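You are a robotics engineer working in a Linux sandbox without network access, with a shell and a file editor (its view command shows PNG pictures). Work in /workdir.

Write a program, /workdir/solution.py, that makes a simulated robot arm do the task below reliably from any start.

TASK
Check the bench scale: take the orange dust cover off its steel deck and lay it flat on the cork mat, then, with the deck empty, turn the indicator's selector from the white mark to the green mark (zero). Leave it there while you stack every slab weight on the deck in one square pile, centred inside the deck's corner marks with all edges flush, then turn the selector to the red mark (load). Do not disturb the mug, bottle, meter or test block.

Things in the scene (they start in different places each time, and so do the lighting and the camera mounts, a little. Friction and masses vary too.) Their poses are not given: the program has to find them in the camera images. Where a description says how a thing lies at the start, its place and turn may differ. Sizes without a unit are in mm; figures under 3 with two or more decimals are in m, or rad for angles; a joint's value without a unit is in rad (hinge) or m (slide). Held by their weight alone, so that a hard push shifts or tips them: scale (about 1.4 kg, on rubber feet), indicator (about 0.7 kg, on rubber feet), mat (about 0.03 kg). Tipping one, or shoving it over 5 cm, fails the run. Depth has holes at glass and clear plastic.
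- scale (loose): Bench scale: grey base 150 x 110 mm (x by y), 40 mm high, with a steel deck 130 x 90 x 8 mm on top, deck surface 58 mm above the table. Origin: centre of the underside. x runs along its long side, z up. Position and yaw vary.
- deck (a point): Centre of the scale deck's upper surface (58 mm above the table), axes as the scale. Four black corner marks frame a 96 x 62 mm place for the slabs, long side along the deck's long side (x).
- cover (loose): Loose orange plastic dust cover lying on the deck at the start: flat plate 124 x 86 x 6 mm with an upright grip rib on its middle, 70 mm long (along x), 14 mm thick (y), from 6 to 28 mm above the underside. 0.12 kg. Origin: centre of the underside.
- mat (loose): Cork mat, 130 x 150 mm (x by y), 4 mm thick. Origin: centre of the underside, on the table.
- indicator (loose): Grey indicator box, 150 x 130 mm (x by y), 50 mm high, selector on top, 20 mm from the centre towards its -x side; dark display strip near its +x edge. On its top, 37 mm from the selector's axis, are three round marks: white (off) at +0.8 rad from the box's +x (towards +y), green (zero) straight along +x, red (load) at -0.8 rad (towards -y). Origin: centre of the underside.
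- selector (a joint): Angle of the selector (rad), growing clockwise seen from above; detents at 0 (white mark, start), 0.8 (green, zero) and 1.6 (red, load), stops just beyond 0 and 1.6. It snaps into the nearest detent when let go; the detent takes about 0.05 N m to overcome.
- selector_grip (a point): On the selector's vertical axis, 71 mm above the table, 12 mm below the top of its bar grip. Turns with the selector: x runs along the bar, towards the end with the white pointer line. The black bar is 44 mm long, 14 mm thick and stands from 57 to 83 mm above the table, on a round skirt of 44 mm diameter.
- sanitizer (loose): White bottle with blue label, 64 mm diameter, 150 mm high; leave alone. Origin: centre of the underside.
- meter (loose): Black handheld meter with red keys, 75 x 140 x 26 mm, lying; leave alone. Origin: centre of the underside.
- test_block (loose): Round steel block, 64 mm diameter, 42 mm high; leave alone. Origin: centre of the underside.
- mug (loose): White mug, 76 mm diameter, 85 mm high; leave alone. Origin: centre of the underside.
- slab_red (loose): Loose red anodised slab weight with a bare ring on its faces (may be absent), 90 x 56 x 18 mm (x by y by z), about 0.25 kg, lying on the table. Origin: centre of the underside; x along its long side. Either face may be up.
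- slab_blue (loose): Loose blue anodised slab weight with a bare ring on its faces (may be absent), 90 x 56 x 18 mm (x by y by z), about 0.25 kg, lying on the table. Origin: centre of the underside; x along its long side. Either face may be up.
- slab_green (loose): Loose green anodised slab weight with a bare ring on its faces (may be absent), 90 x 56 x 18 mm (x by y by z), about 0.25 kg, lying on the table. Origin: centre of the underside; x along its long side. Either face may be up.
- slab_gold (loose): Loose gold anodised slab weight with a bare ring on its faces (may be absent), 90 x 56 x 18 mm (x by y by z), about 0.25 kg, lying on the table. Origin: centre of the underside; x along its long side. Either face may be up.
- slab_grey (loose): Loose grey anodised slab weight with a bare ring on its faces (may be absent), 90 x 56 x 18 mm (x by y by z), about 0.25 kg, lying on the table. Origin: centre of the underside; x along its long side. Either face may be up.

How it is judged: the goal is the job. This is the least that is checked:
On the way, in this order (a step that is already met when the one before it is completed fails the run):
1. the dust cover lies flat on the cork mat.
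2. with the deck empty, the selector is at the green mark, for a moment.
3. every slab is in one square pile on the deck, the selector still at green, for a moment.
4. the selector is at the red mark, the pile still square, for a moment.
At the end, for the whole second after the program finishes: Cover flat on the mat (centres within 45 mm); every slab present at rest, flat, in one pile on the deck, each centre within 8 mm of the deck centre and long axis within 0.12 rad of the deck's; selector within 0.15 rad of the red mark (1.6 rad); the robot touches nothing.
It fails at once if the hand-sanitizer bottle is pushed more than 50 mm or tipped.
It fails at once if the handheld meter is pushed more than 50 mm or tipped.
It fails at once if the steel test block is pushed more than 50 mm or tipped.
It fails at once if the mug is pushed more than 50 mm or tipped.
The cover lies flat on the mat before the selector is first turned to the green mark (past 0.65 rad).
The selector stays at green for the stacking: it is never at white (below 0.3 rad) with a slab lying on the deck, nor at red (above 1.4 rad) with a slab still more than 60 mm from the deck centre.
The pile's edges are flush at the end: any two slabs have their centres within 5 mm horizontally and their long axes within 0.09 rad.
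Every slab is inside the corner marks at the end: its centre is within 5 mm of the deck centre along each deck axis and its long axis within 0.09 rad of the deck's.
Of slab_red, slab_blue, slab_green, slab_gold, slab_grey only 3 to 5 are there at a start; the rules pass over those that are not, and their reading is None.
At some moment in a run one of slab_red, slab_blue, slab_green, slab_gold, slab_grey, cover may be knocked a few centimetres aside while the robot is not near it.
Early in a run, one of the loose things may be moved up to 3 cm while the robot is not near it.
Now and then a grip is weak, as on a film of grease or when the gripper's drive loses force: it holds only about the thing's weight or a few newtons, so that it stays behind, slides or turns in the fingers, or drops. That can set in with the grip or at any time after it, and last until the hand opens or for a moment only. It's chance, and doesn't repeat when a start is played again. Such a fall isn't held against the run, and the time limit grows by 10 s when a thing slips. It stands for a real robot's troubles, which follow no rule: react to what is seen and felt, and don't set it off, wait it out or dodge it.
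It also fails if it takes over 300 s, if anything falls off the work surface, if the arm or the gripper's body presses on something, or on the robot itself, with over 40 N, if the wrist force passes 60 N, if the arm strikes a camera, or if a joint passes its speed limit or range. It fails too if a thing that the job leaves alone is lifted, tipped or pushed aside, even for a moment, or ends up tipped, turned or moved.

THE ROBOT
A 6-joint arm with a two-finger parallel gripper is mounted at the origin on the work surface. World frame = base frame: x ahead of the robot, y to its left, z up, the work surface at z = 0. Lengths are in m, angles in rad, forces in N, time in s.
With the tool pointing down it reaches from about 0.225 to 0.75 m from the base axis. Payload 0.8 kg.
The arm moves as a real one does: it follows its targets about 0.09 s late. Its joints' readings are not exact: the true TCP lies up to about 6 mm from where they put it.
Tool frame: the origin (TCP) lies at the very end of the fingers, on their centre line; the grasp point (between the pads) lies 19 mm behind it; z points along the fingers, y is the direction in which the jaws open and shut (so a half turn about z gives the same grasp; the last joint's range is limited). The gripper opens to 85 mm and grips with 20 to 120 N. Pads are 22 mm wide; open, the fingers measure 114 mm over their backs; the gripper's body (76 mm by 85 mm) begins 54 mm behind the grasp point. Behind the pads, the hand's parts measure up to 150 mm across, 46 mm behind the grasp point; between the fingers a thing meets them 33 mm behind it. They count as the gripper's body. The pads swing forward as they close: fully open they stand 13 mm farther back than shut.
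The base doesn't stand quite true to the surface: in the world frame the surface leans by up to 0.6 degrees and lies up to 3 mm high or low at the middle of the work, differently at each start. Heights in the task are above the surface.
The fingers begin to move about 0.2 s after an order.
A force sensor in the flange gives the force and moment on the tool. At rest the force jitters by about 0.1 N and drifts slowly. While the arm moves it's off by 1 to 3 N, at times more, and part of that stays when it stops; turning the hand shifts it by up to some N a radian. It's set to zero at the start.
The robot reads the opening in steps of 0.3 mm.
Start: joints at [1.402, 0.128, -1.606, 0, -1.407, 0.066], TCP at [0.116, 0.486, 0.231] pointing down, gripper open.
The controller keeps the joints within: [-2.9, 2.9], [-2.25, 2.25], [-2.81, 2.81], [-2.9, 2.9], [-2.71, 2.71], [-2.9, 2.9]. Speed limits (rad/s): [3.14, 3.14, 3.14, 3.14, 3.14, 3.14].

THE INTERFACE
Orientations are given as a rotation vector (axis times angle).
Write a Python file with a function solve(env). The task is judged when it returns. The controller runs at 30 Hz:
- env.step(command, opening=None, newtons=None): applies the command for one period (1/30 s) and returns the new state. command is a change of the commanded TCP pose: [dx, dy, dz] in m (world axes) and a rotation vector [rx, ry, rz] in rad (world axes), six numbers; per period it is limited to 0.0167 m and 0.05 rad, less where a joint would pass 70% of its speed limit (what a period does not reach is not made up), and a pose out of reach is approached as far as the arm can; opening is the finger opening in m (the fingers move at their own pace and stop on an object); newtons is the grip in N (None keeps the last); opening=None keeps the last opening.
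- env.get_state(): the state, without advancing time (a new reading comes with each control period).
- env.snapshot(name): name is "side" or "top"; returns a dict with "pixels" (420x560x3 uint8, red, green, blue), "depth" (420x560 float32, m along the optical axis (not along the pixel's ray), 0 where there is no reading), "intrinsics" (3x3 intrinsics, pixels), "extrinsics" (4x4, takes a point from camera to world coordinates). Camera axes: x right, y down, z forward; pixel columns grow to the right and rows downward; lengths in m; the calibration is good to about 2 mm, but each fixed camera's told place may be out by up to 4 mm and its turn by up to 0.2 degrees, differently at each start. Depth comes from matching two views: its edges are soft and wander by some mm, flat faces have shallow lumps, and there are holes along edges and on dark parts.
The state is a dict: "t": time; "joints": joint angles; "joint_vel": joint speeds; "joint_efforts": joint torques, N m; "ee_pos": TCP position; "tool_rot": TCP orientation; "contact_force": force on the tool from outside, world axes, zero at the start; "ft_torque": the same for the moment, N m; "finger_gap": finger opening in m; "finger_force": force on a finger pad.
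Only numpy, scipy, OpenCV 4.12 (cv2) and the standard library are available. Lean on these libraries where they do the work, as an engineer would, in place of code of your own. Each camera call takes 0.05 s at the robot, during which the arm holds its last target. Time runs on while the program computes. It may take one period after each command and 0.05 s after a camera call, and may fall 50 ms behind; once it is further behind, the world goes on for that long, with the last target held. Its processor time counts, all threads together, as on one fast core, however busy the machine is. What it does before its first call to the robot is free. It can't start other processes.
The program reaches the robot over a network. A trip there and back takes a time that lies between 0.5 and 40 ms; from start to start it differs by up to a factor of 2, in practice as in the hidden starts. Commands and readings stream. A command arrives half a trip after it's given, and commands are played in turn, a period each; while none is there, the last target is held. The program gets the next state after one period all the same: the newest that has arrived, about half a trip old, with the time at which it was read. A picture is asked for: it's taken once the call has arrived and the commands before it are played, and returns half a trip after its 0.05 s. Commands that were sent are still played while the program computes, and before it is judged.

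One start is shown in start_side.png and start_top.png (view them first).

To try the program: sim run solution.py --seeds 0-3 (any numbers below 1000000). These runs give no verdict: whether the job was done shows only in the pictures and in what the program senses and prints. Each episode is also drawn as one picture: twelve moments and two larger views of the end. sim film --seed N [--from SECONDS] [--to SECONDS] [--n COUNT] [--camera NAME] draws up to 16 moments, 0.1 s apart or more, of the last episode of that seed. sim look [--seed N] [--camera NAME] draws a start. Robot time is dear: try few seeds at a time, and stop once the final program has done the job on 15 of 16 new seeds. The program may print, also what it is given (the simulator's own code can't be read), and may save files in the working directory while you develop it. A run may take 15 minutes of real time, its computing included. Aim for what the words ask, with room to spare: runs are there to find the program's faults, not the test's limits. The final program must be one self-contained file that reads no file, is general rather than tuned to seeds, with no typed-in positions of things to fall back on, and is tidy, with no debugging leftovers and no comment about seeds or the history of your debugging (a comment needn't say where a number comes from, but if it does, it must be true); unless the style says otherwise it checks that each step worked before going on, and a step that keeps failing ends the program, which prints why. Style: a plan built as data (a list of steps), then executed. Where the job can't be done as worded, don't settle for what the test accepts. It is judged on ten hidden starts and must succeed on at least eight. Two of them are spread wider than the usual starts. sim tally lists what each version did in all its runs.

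View /workdir/start_side.png

View /workdir/start_top.png

```bash
cd /workdir; ls -la; sim --help; sim run --help; sim look --help; sim film --help; nproc; python3 -V
```

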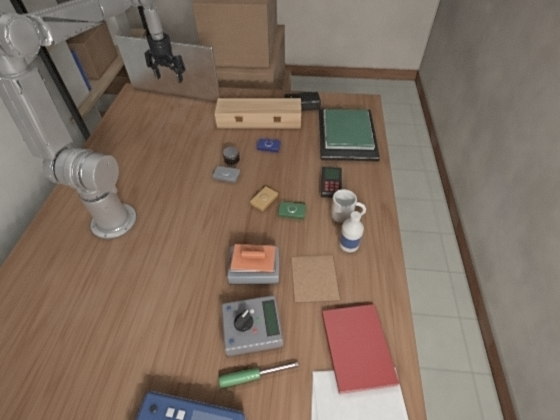

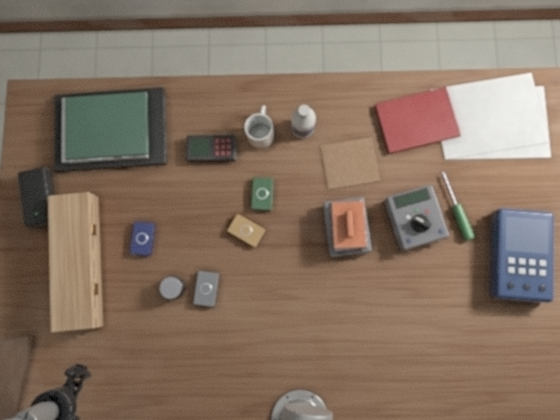

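```text
total 592
drwxr-xr-x  3 agent agent   4096 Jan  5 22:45 .
drwxr-xr-x 23 root  root    4096 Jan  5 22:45 ..
drwxr-xr-x  2 agent agent   4096 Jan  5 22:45 pics
-rw-r--r--  1 agent agent 292082 Jan  1  1970 start_side.png
-rw-r--r--  1 agent agent 295941 Jan  1  1970 start_top.png
usage: sim [-h] {run,look,film,tally} ...

positional arguments:
  {run,look,film,tally}

options:
  -h, --help            show this help message and exit
usage: sim run [-h] [--seeds SEEDS] [--film] program

positional arguments:
  program

options:
  -h, --help     show this help message and exit
  --seeds SEEDS
  --film
usage: sim look [-h] [--seed SEED] [--camera CAMERA]

options:
  -h, --help       show this help message and exit
  --seed SEED
  --camera CAMERA
usage: sim film [-h] [--seed SEED] [--from START] [--to STOP] [--n N]
                [--camera CAMERA]

options:
  -h, --help       show this help message and exit
  --seed SEED
  --from START
  --to STOP
  --n N
  --camera CAMERA
4
Python 3.13.15
```

```bash
cd /workdir; mkdir -p data; cat > cap.py <<'E'
import numpy as np, pickle, time
def solve(env):
    d={'state':env.get_state()}
    for n in ('top','side'):
        d[n]=[env.snapshot(n) for _ in range(6)]
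    print(d['state']); 
    for n in ('top','side'): print(d[n][0]['intrinsics'],d[n][0]['extrinsics'])
    pickle.dump(d,open('data/cap_%d.pkl'%time.time_ns(),'wb'))
E
time sim run cap.py --seeds 0-3; ls data pics; sim tally; python3 -c "import matplotlib"
```

```text
seed 0: ran (2.12 s)
  peaks (forces smoothed over 0.04 s; joint_speed as a share of its limit): {'wrist_N': 0.02, 'joint_speed': 0.0}
  printed:
    {'t': 0.0, 'joints': array([ 1.40169869e+00,  1.28619273e-01, -1.60730840e+00,  1.38009544e-04,
           -1.40698820e+00,  6.58965178e-02]), 'joint_vel': array([ 0.00079884, -0.00027923, -0.00081033, -0.00025556, -0.00129578,
            0.00052087]), 'joint_efforts': array([-4.87114478e-04, -1.56683779e+01,  1.26869299e+01, -5.14979315e-01,
           -1.66181765e-02,  2.61936682e-03]), 'ee_pos': array([0.11623926, 0.48595365, 0.23066034]), 'tool_rot': array([ 2.46574852e+00,  1.94544456e+00, -1.68649304e-03]), 'contact_force': array([0., 0., 0.]), 'ft_torque': array([-3.85822210e-05, -5.42864176e-04,  3.28384186e-04]), 'finger_force': 0.0, 'finger_gap': 0.085424}
    [[515.2002528    0.         276.96027635]
     [  0.         515.2002528  207.73946848]
     [  0.           0.           1.        ]] [[-0.00588234 -0.98496604  0.17264788  0.31869807]
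     [-0.99997356  0.0065322   0.00319616  0.02195158]
     [-0.00427588 -0.17262451 -0.98497842  1.42919161]
     [ 0.          0.          0.          1.        ]]
    [[360.99108696   0.         279.3144493 ]
     [  0.         360.99108696 207.04148279]
     [  0.           0.           1.        ]] [[ 0.98843992  0.11973029 -0.09301175  0.66422652]
     [ 0.15144304 -0.75065771  0.64310031 -0.70221664]
     [ 0.0071786  -0.649752   -0.76011236  0.93706704]
     [ 0.          0.          0.          1.        ]]
seed 1: ran (2.11 s)
  peaks (forces smoothed over 0.04 s; joint_speed as a share of its limit): {'wrist_N': 0.02, 'joint_speed': 0.0}
  printed:
    {'t': 0.0, 'joints': array([ 1.40170908e+00,  1.28230285e-01, -1.60731108e+00,  1.42132022e-04,
           -1.40699162e+00,  6.59007772e-02]), 'joint_vel': array([-1.88227836e-04, -6.02629109e-05, -9.33044153e-04,  6.54352290e-06,
            5.47018671e-04,  3.50506732e-04]), 'joint_efforts': array([-1.27317842e-01, -1.77012102e+01,  1.27188127e+01, -5.28458984e-01,
            5.38017556e-03,  6.12416754e-03]), 'ee_pos': array([0.11623372, 0.48595931, 0.2308529 ]), 'tool_rot': array([ 2.46594700e+00,  1.94561213e+00, -1.24429024e-03]), 'contact_force': array([0., 0., 0.]), 'ft_torque': array([0.0062921 , 0.00419449, 0.00237093]), 'finger_force': 0.0, 'finger_gap': 0.085424}
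    [[515.2002528    0.         276.96027635]
     [  0.         515.2002528  207.73946848]
     [  0.           0.           1.        ]] [[-1.99678499e-02 -9.85019907e-01  1.71280668e-01  3.15430996e-01]
     [-9.99795903e-01  2.01989202e-02 -3.93716177e-04  4.05190678e-02]
     [-3.07186628e-03 -1.71253572e-01 -9.85222197e-01  1.45105196e+00]
     [ 0.00000000e+00  0.00000000e+00  0.00000000e+00  1.00000000e+00]]
    [[360.99108696   0.         279.3144493 ]
     [  0.         360.99108696 207.04148279]
     [  0.           0.           1.        ]] [[ 0.99176493  0.07978768 -0.10018112  0.67146386]
     [ 0.12532509 -0.7657402   0.63082135 -0.6819305 ]
     [-0.02638093 -0.6381817  -0.76943367  0.95198316]
     [ 0.          0.          0.          1.        ]]
seed 2: ran (2.13 s)
  peaks (forces smoothed over 0.04 s; joint_speed as a share of its limit): {'wrist_N': 0.02, 'joint_speed': 0.0}
  printed:
    {'t': 0.0, 'joints': array([ 1.40170075e+00,  1.28230913e-01, -1.60642498e+00,  1.36750474e-04,
           -1.40698897e+00,  6.59022250e-02]), 'joint_vel': array([-0.00013045, -0.0007474 ,  0.00056425,  0.00051953,  0.00042511,
           -0.00045721]), 'joint_efforts': array([ 3.01853759e-02, -1.78822633e+01,  1.38619045e+01, -5.11844064e-01,
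           -1.69165998e-02, -4.75099237e-03]), 'ee_pos': array([0.11629582, 0.4862888 , 0.23125346]), 'tool_rot': array([-2.46631714e+00, -1.94588647e+00,  2.02817192e-04]), 'contact_force': array([0., 0., 0.]), 'ft_torque': array([-9.65909427e-05,  9.14105315e-04,  6.89320832e-04]), 'finger_force': 0.0, 'finger_gap': 0.085424}
    [[515.2002528    0.         276.96027635]
     [  0.         515.2002528  207.73946848]
     [  0.           0.           1.        ]] [[ 0.01470504 -0.98403648  0.17735832  0.31053991]
     [-0.99974872 -0.01747121 -0.0140448   0.04756283]
     [ 0.01691927 -0.17710722 -0.98404612  1.45135002]
     [ 0.          0.          0.          1.        ]]
    [[360.99108696   0.         279.3144493 ]
     [  0.         360.99108696 207.04148279]
     [  0.           0.           1.        ]] [[ 0.99009929  0.11704919 -0.07747824  0.65758954]
     [ 0.13985137 -0.77522214  0.61601317 -0.68649209]
     [ 0.012041   -0.62074964 -0.78391639  0.96868745]
     [ 0.          0.          0.          1.        ]]
seed 3: ran (2.03 s)
  peaks (forces smoothed over 0.04 s; joint_speed as a share of its limit): {'wrist_N': 0.02, 'joint_speed': 0.0}
  printed:
    {'t': 0.0, 'joints': array([ 1.40169081e+00,  1.28619915e-01, -1.60731131e+00,  1.30347279e-04,
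           -1.40698659e+00,  6.58998430e-02]), 'joint_vel': array([-0.00044912,  0.00042358, -0.00027686,  0.00032734,  0.00061218,
           -0.00064209]), 'joint_efforts': array([ 1.53912638e-01, -1.56728965e+01,  1.26886140e+01, -4.87599805e-01,
           -1.23227987e-02, -9.15875164e-04]), 'ee_pos': array([0.11624525, 0.48595179, 0.23065904]), 'tool_rot': array([ 2.46575277e+00,  1.94542801e+00, -1.68081786e-03]), 'contact_force': array([0., 0., 0.]), 'ft_torque': array([-0.00495342,  0.00077584,  0.00377612]), 'finger_force': 0.0, 'finger_gap': 0.085424}
    [[515.2002528    0.         276.96027635]
     [  0.         515.2002528  207.73946848]
     [  0.           0.           1.        ]] [[ 0.0231617  -0.98672029  0.16076879  0.31195073]
     [-0.99969825 -0.02154334  0.01180244  0.0365349 ]
     [-0.00818222 -0.16099364 -0.98692153  1.44895209]
     [ 0.          0.          0.          1.        ]]
    [[360.99108696   0.         279.3144493 ]
     [  0.         360.99108696 207.04148279]
     [  0.           0.           1.        ]] [[ 0.98895695  0.12368249 -0.0816504   0.63435926]
     [ 0.14733964 -0.76113981  0.63163061 -0.67774783]
     [ 0.01597427 -0.63668582 -0.77095784  0.93474686]
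     [ 0.          0.          0.          1.        ]]
4 run
data:
cap_1799215300306316190.pkl
cap_1799215300329472926.pkl
cap_1799215300365816042.pkl
cap_1799215300372262237.pkl

pics:
version 1, cap.py: 4 runs, on seeds 0-3; peak wrist force 0 N, highest fall 0 mm, largest shift of a thing to be left alone 0 mm
The program as it stands hasn't run.

real	0m6.065s
user	0m0.020s
sys	0m0.010s
Traceback (most recent call last):
  File "<string>", line 1, in <module>
    import matplotlib
ModuleNotFoundError: No module named 'matplotlib'
```

```bash
cd /workdir; cat > v.py <<'E'
import pickle,glob,cv2,numpy as np
for i,f in enumerate(sorted(glob.glob('data/cap_*'))):
    d=pickle.load(open(f,'rb'))
    out=[]
    for n in ('top','side'):
        px=np.mean([s['pixels'] for s in d[n]],0); D=np.array([s['depth'] for s in d[n]])
        ok=(D>0).all(0)
        print(i,n,d[n][0]['extrinsics'][:3,3],np.std([s['pixels'] for s in d[n]],0).mean(), np.median(D.std(0)[ok]),ok.mean(),(D>0).any(0).mean())
        z=D.sum(0)/np.maximum((D>0).sum(0),1)
        K=d[n][0]['intrinsics'];T=d[n][0]['extrinsics']
        v,u=np.mgrid[:420,:560]
        P=np.stack([(u-K[0,2])/K[0,0]*z,(v-K[1,2])/K[1,1]*z,z],-1)@T[:3,:3].T+T[:3,3]
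        h=cv2.applyColorMap(np.clip((P[...,2]+.01)/.08*255,0,255).astype('u1'),cv2.COLORMAP_TURBO);h[z==0]=0
        out.append(np.hstack([px[...,::-1].astype('u1'),h]))
    cv2.imwrite(f'pics/v{i}.png',cv2.resize(np.vstack(out),None,fx=1.7,fy=1.7,interpolation=cv2.INTER_CUBIC))
E
python3 v.py
```

View /workdir/pics/v0.png

View /workdir/pics/v1.png

```text
0 top [0.31195073 0.0365349  1.44895209] 1.6763455897749981 0.0032938013 0.9225977891156463 0.9813350340136054
0 side [ 0.63435926 -0.67774783  0.93474686] 1.2916211723611062 0.0029154955 0.918703231292517 0.9833333333333333
1 top [0.31869807 0.02195158 1.42919161] 1.643626775766799 0.003250422 0.9329039115646258 0.9850722789115647
1 side [ 0.66422652 -0.70221664  0.93706704] 1.3107343195647536 0.003051229 0.9157397959183673 0.9834863945578232
2 top [0.315431   0.04051907 1.45105196] 1.725466336465961 0.003362687 0.9322066326530613 0.9831930272108843
2 side [ 0.67146386 -0.6819305   0.95198316] 1.2940985664184923 0.0029710534 0.9156887755102041 0.9836649659863945
3 top [0.31053991 0.04756283 1.45135002] 1.6802463410864057 0.0033615963 0.9324319727891156 0.9836479591836734
3 side [ 0.65758954 -0.68649209  0.96868745] 1.3488546873151461 0.0031062367 0.9171556122448979 0.9829039115646259
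```

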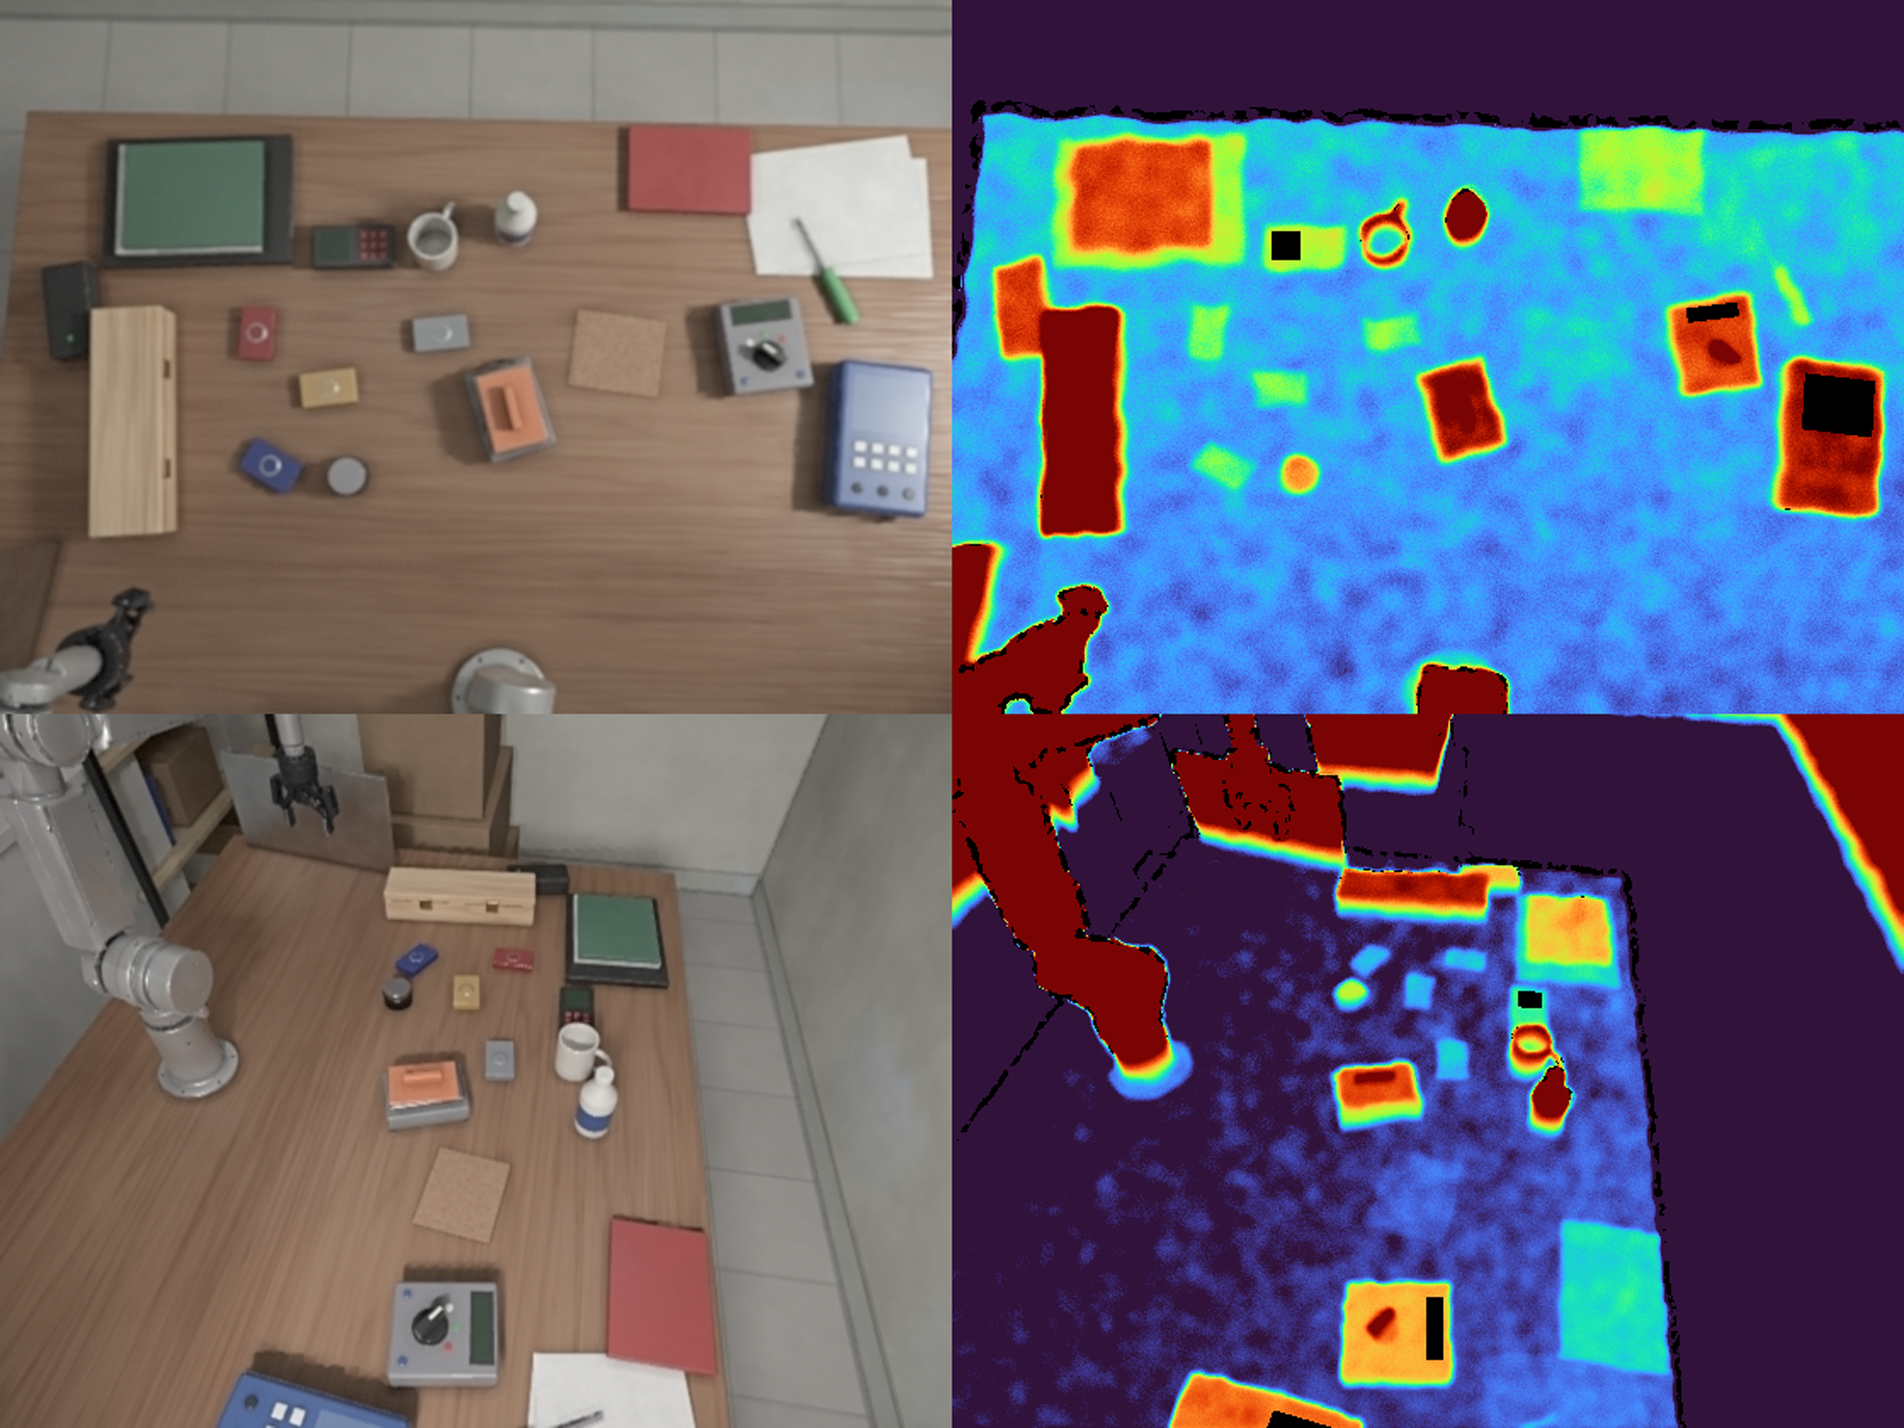

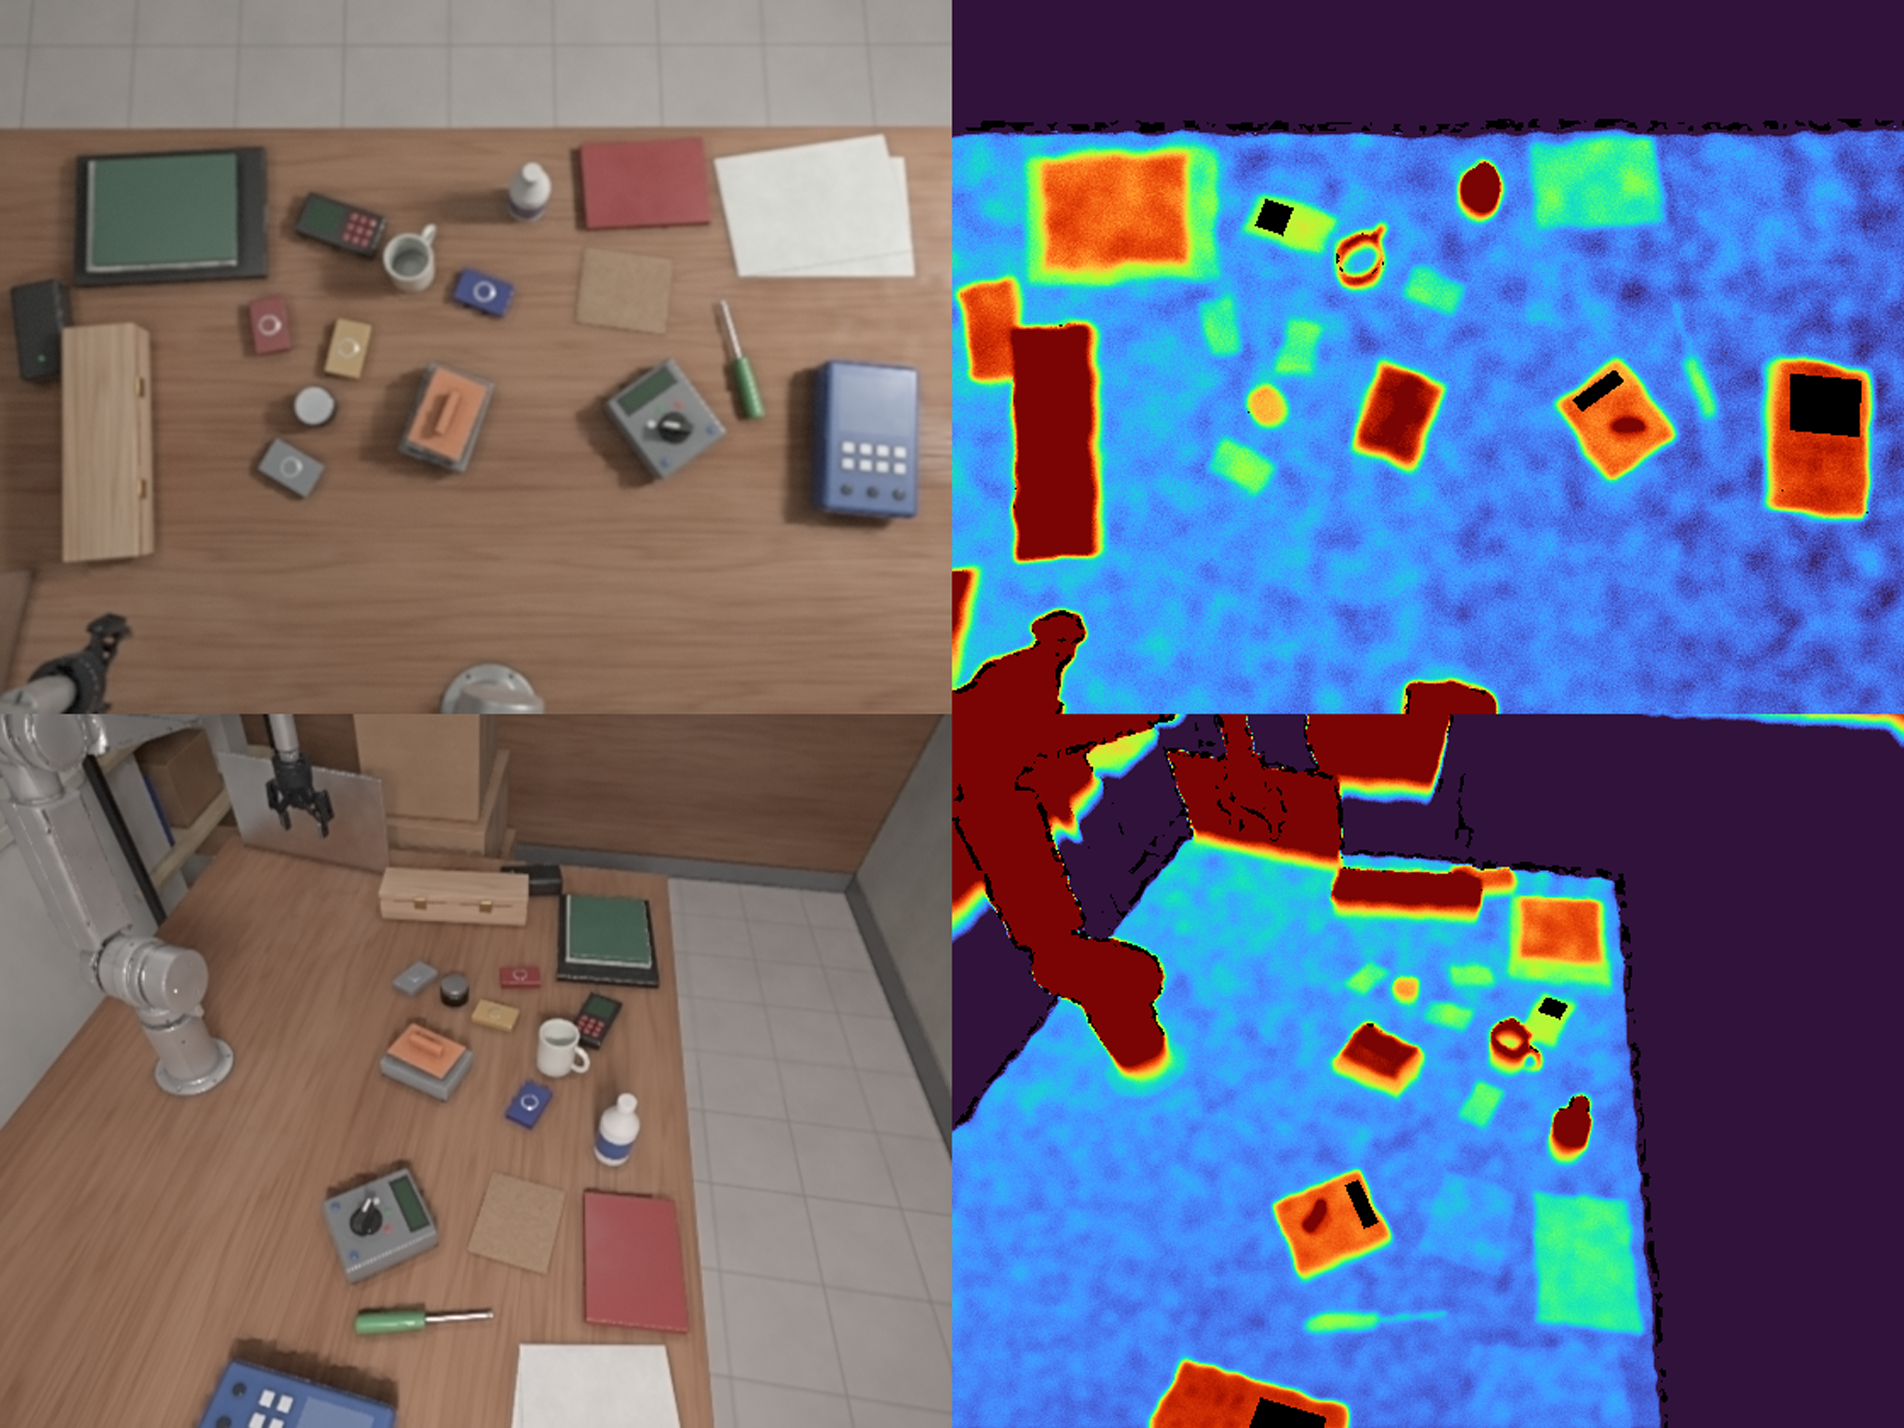

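```bash
cd /workdir; for s in 4 5 6 7 8 9 10 11 12 13 14 15; do sim look --seed $s --camera top; done; ls pics
cat > v2.py <<'E'
import pickle,glob,cv2,numpy as np
rows=[]
for i,f in enumerate(sorted(glob.glob('data/cap_*'))[2:]):
    d=pickle.load(open(f,'rb'))
    for n in ('top','side'):
        px=np.mean([s['pixels'] for s in d[n]],0).astype('f4')
        K=d[n][0]['intrinsics'];T=d[n][0]['extrinsics']
        X,Y=np.mgrid[.72:.3:-.001,.45:-.6:-.001]
        P=(np.stack([X,Y,X*0+.05],-1)-T[:3,3])@T[:3,:3]@K.T
        uv=(P[...,:2]/P[...,2:]).astype('f4')
        rows.append(cv2.remap(px,uv,None,cv2.INTER_CUBIC)[...,::-1])
cv2.imwrite('pics/o.png',np.hstack([np.vstack(rows[:2]),np.vstack(rows[2:])]))
E
python3 v2.py
```

View /workdir/pics/o.png

```text
picture: /workdir/pics/look_1.png
picture: /workdir/pics/look_2.png
picture: /workdir/pics/look_3.png
picture: /workdir/pics/look_4.png
picture: /workdir/pics/look_5.png
picture: /workdir/pics/look_6.png
picture: /workdir/pics/look_7.png
picture: /workdir/pics/look_8.png
picture: /workdir/pics/look_9.png
picture: /workdir/pics/look_10.png
picture: /workdir/pics/look_11.png
picture: /workdir/pics/look_12.png
look_1.png
look_10.png
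look_11.png
look_12.png
look_2.png
look_3.png
look_4.png
look_5.png
look_6.png
look_7.png
look_8.png
look_9.png
v0.png
v1.png
v2.png
v3.png
[ WARN:0@0.130] global loadsave.cpp:1063 imwrite_ Unsupported depth image for selected encoder is fallbacked to CV_8U.
```

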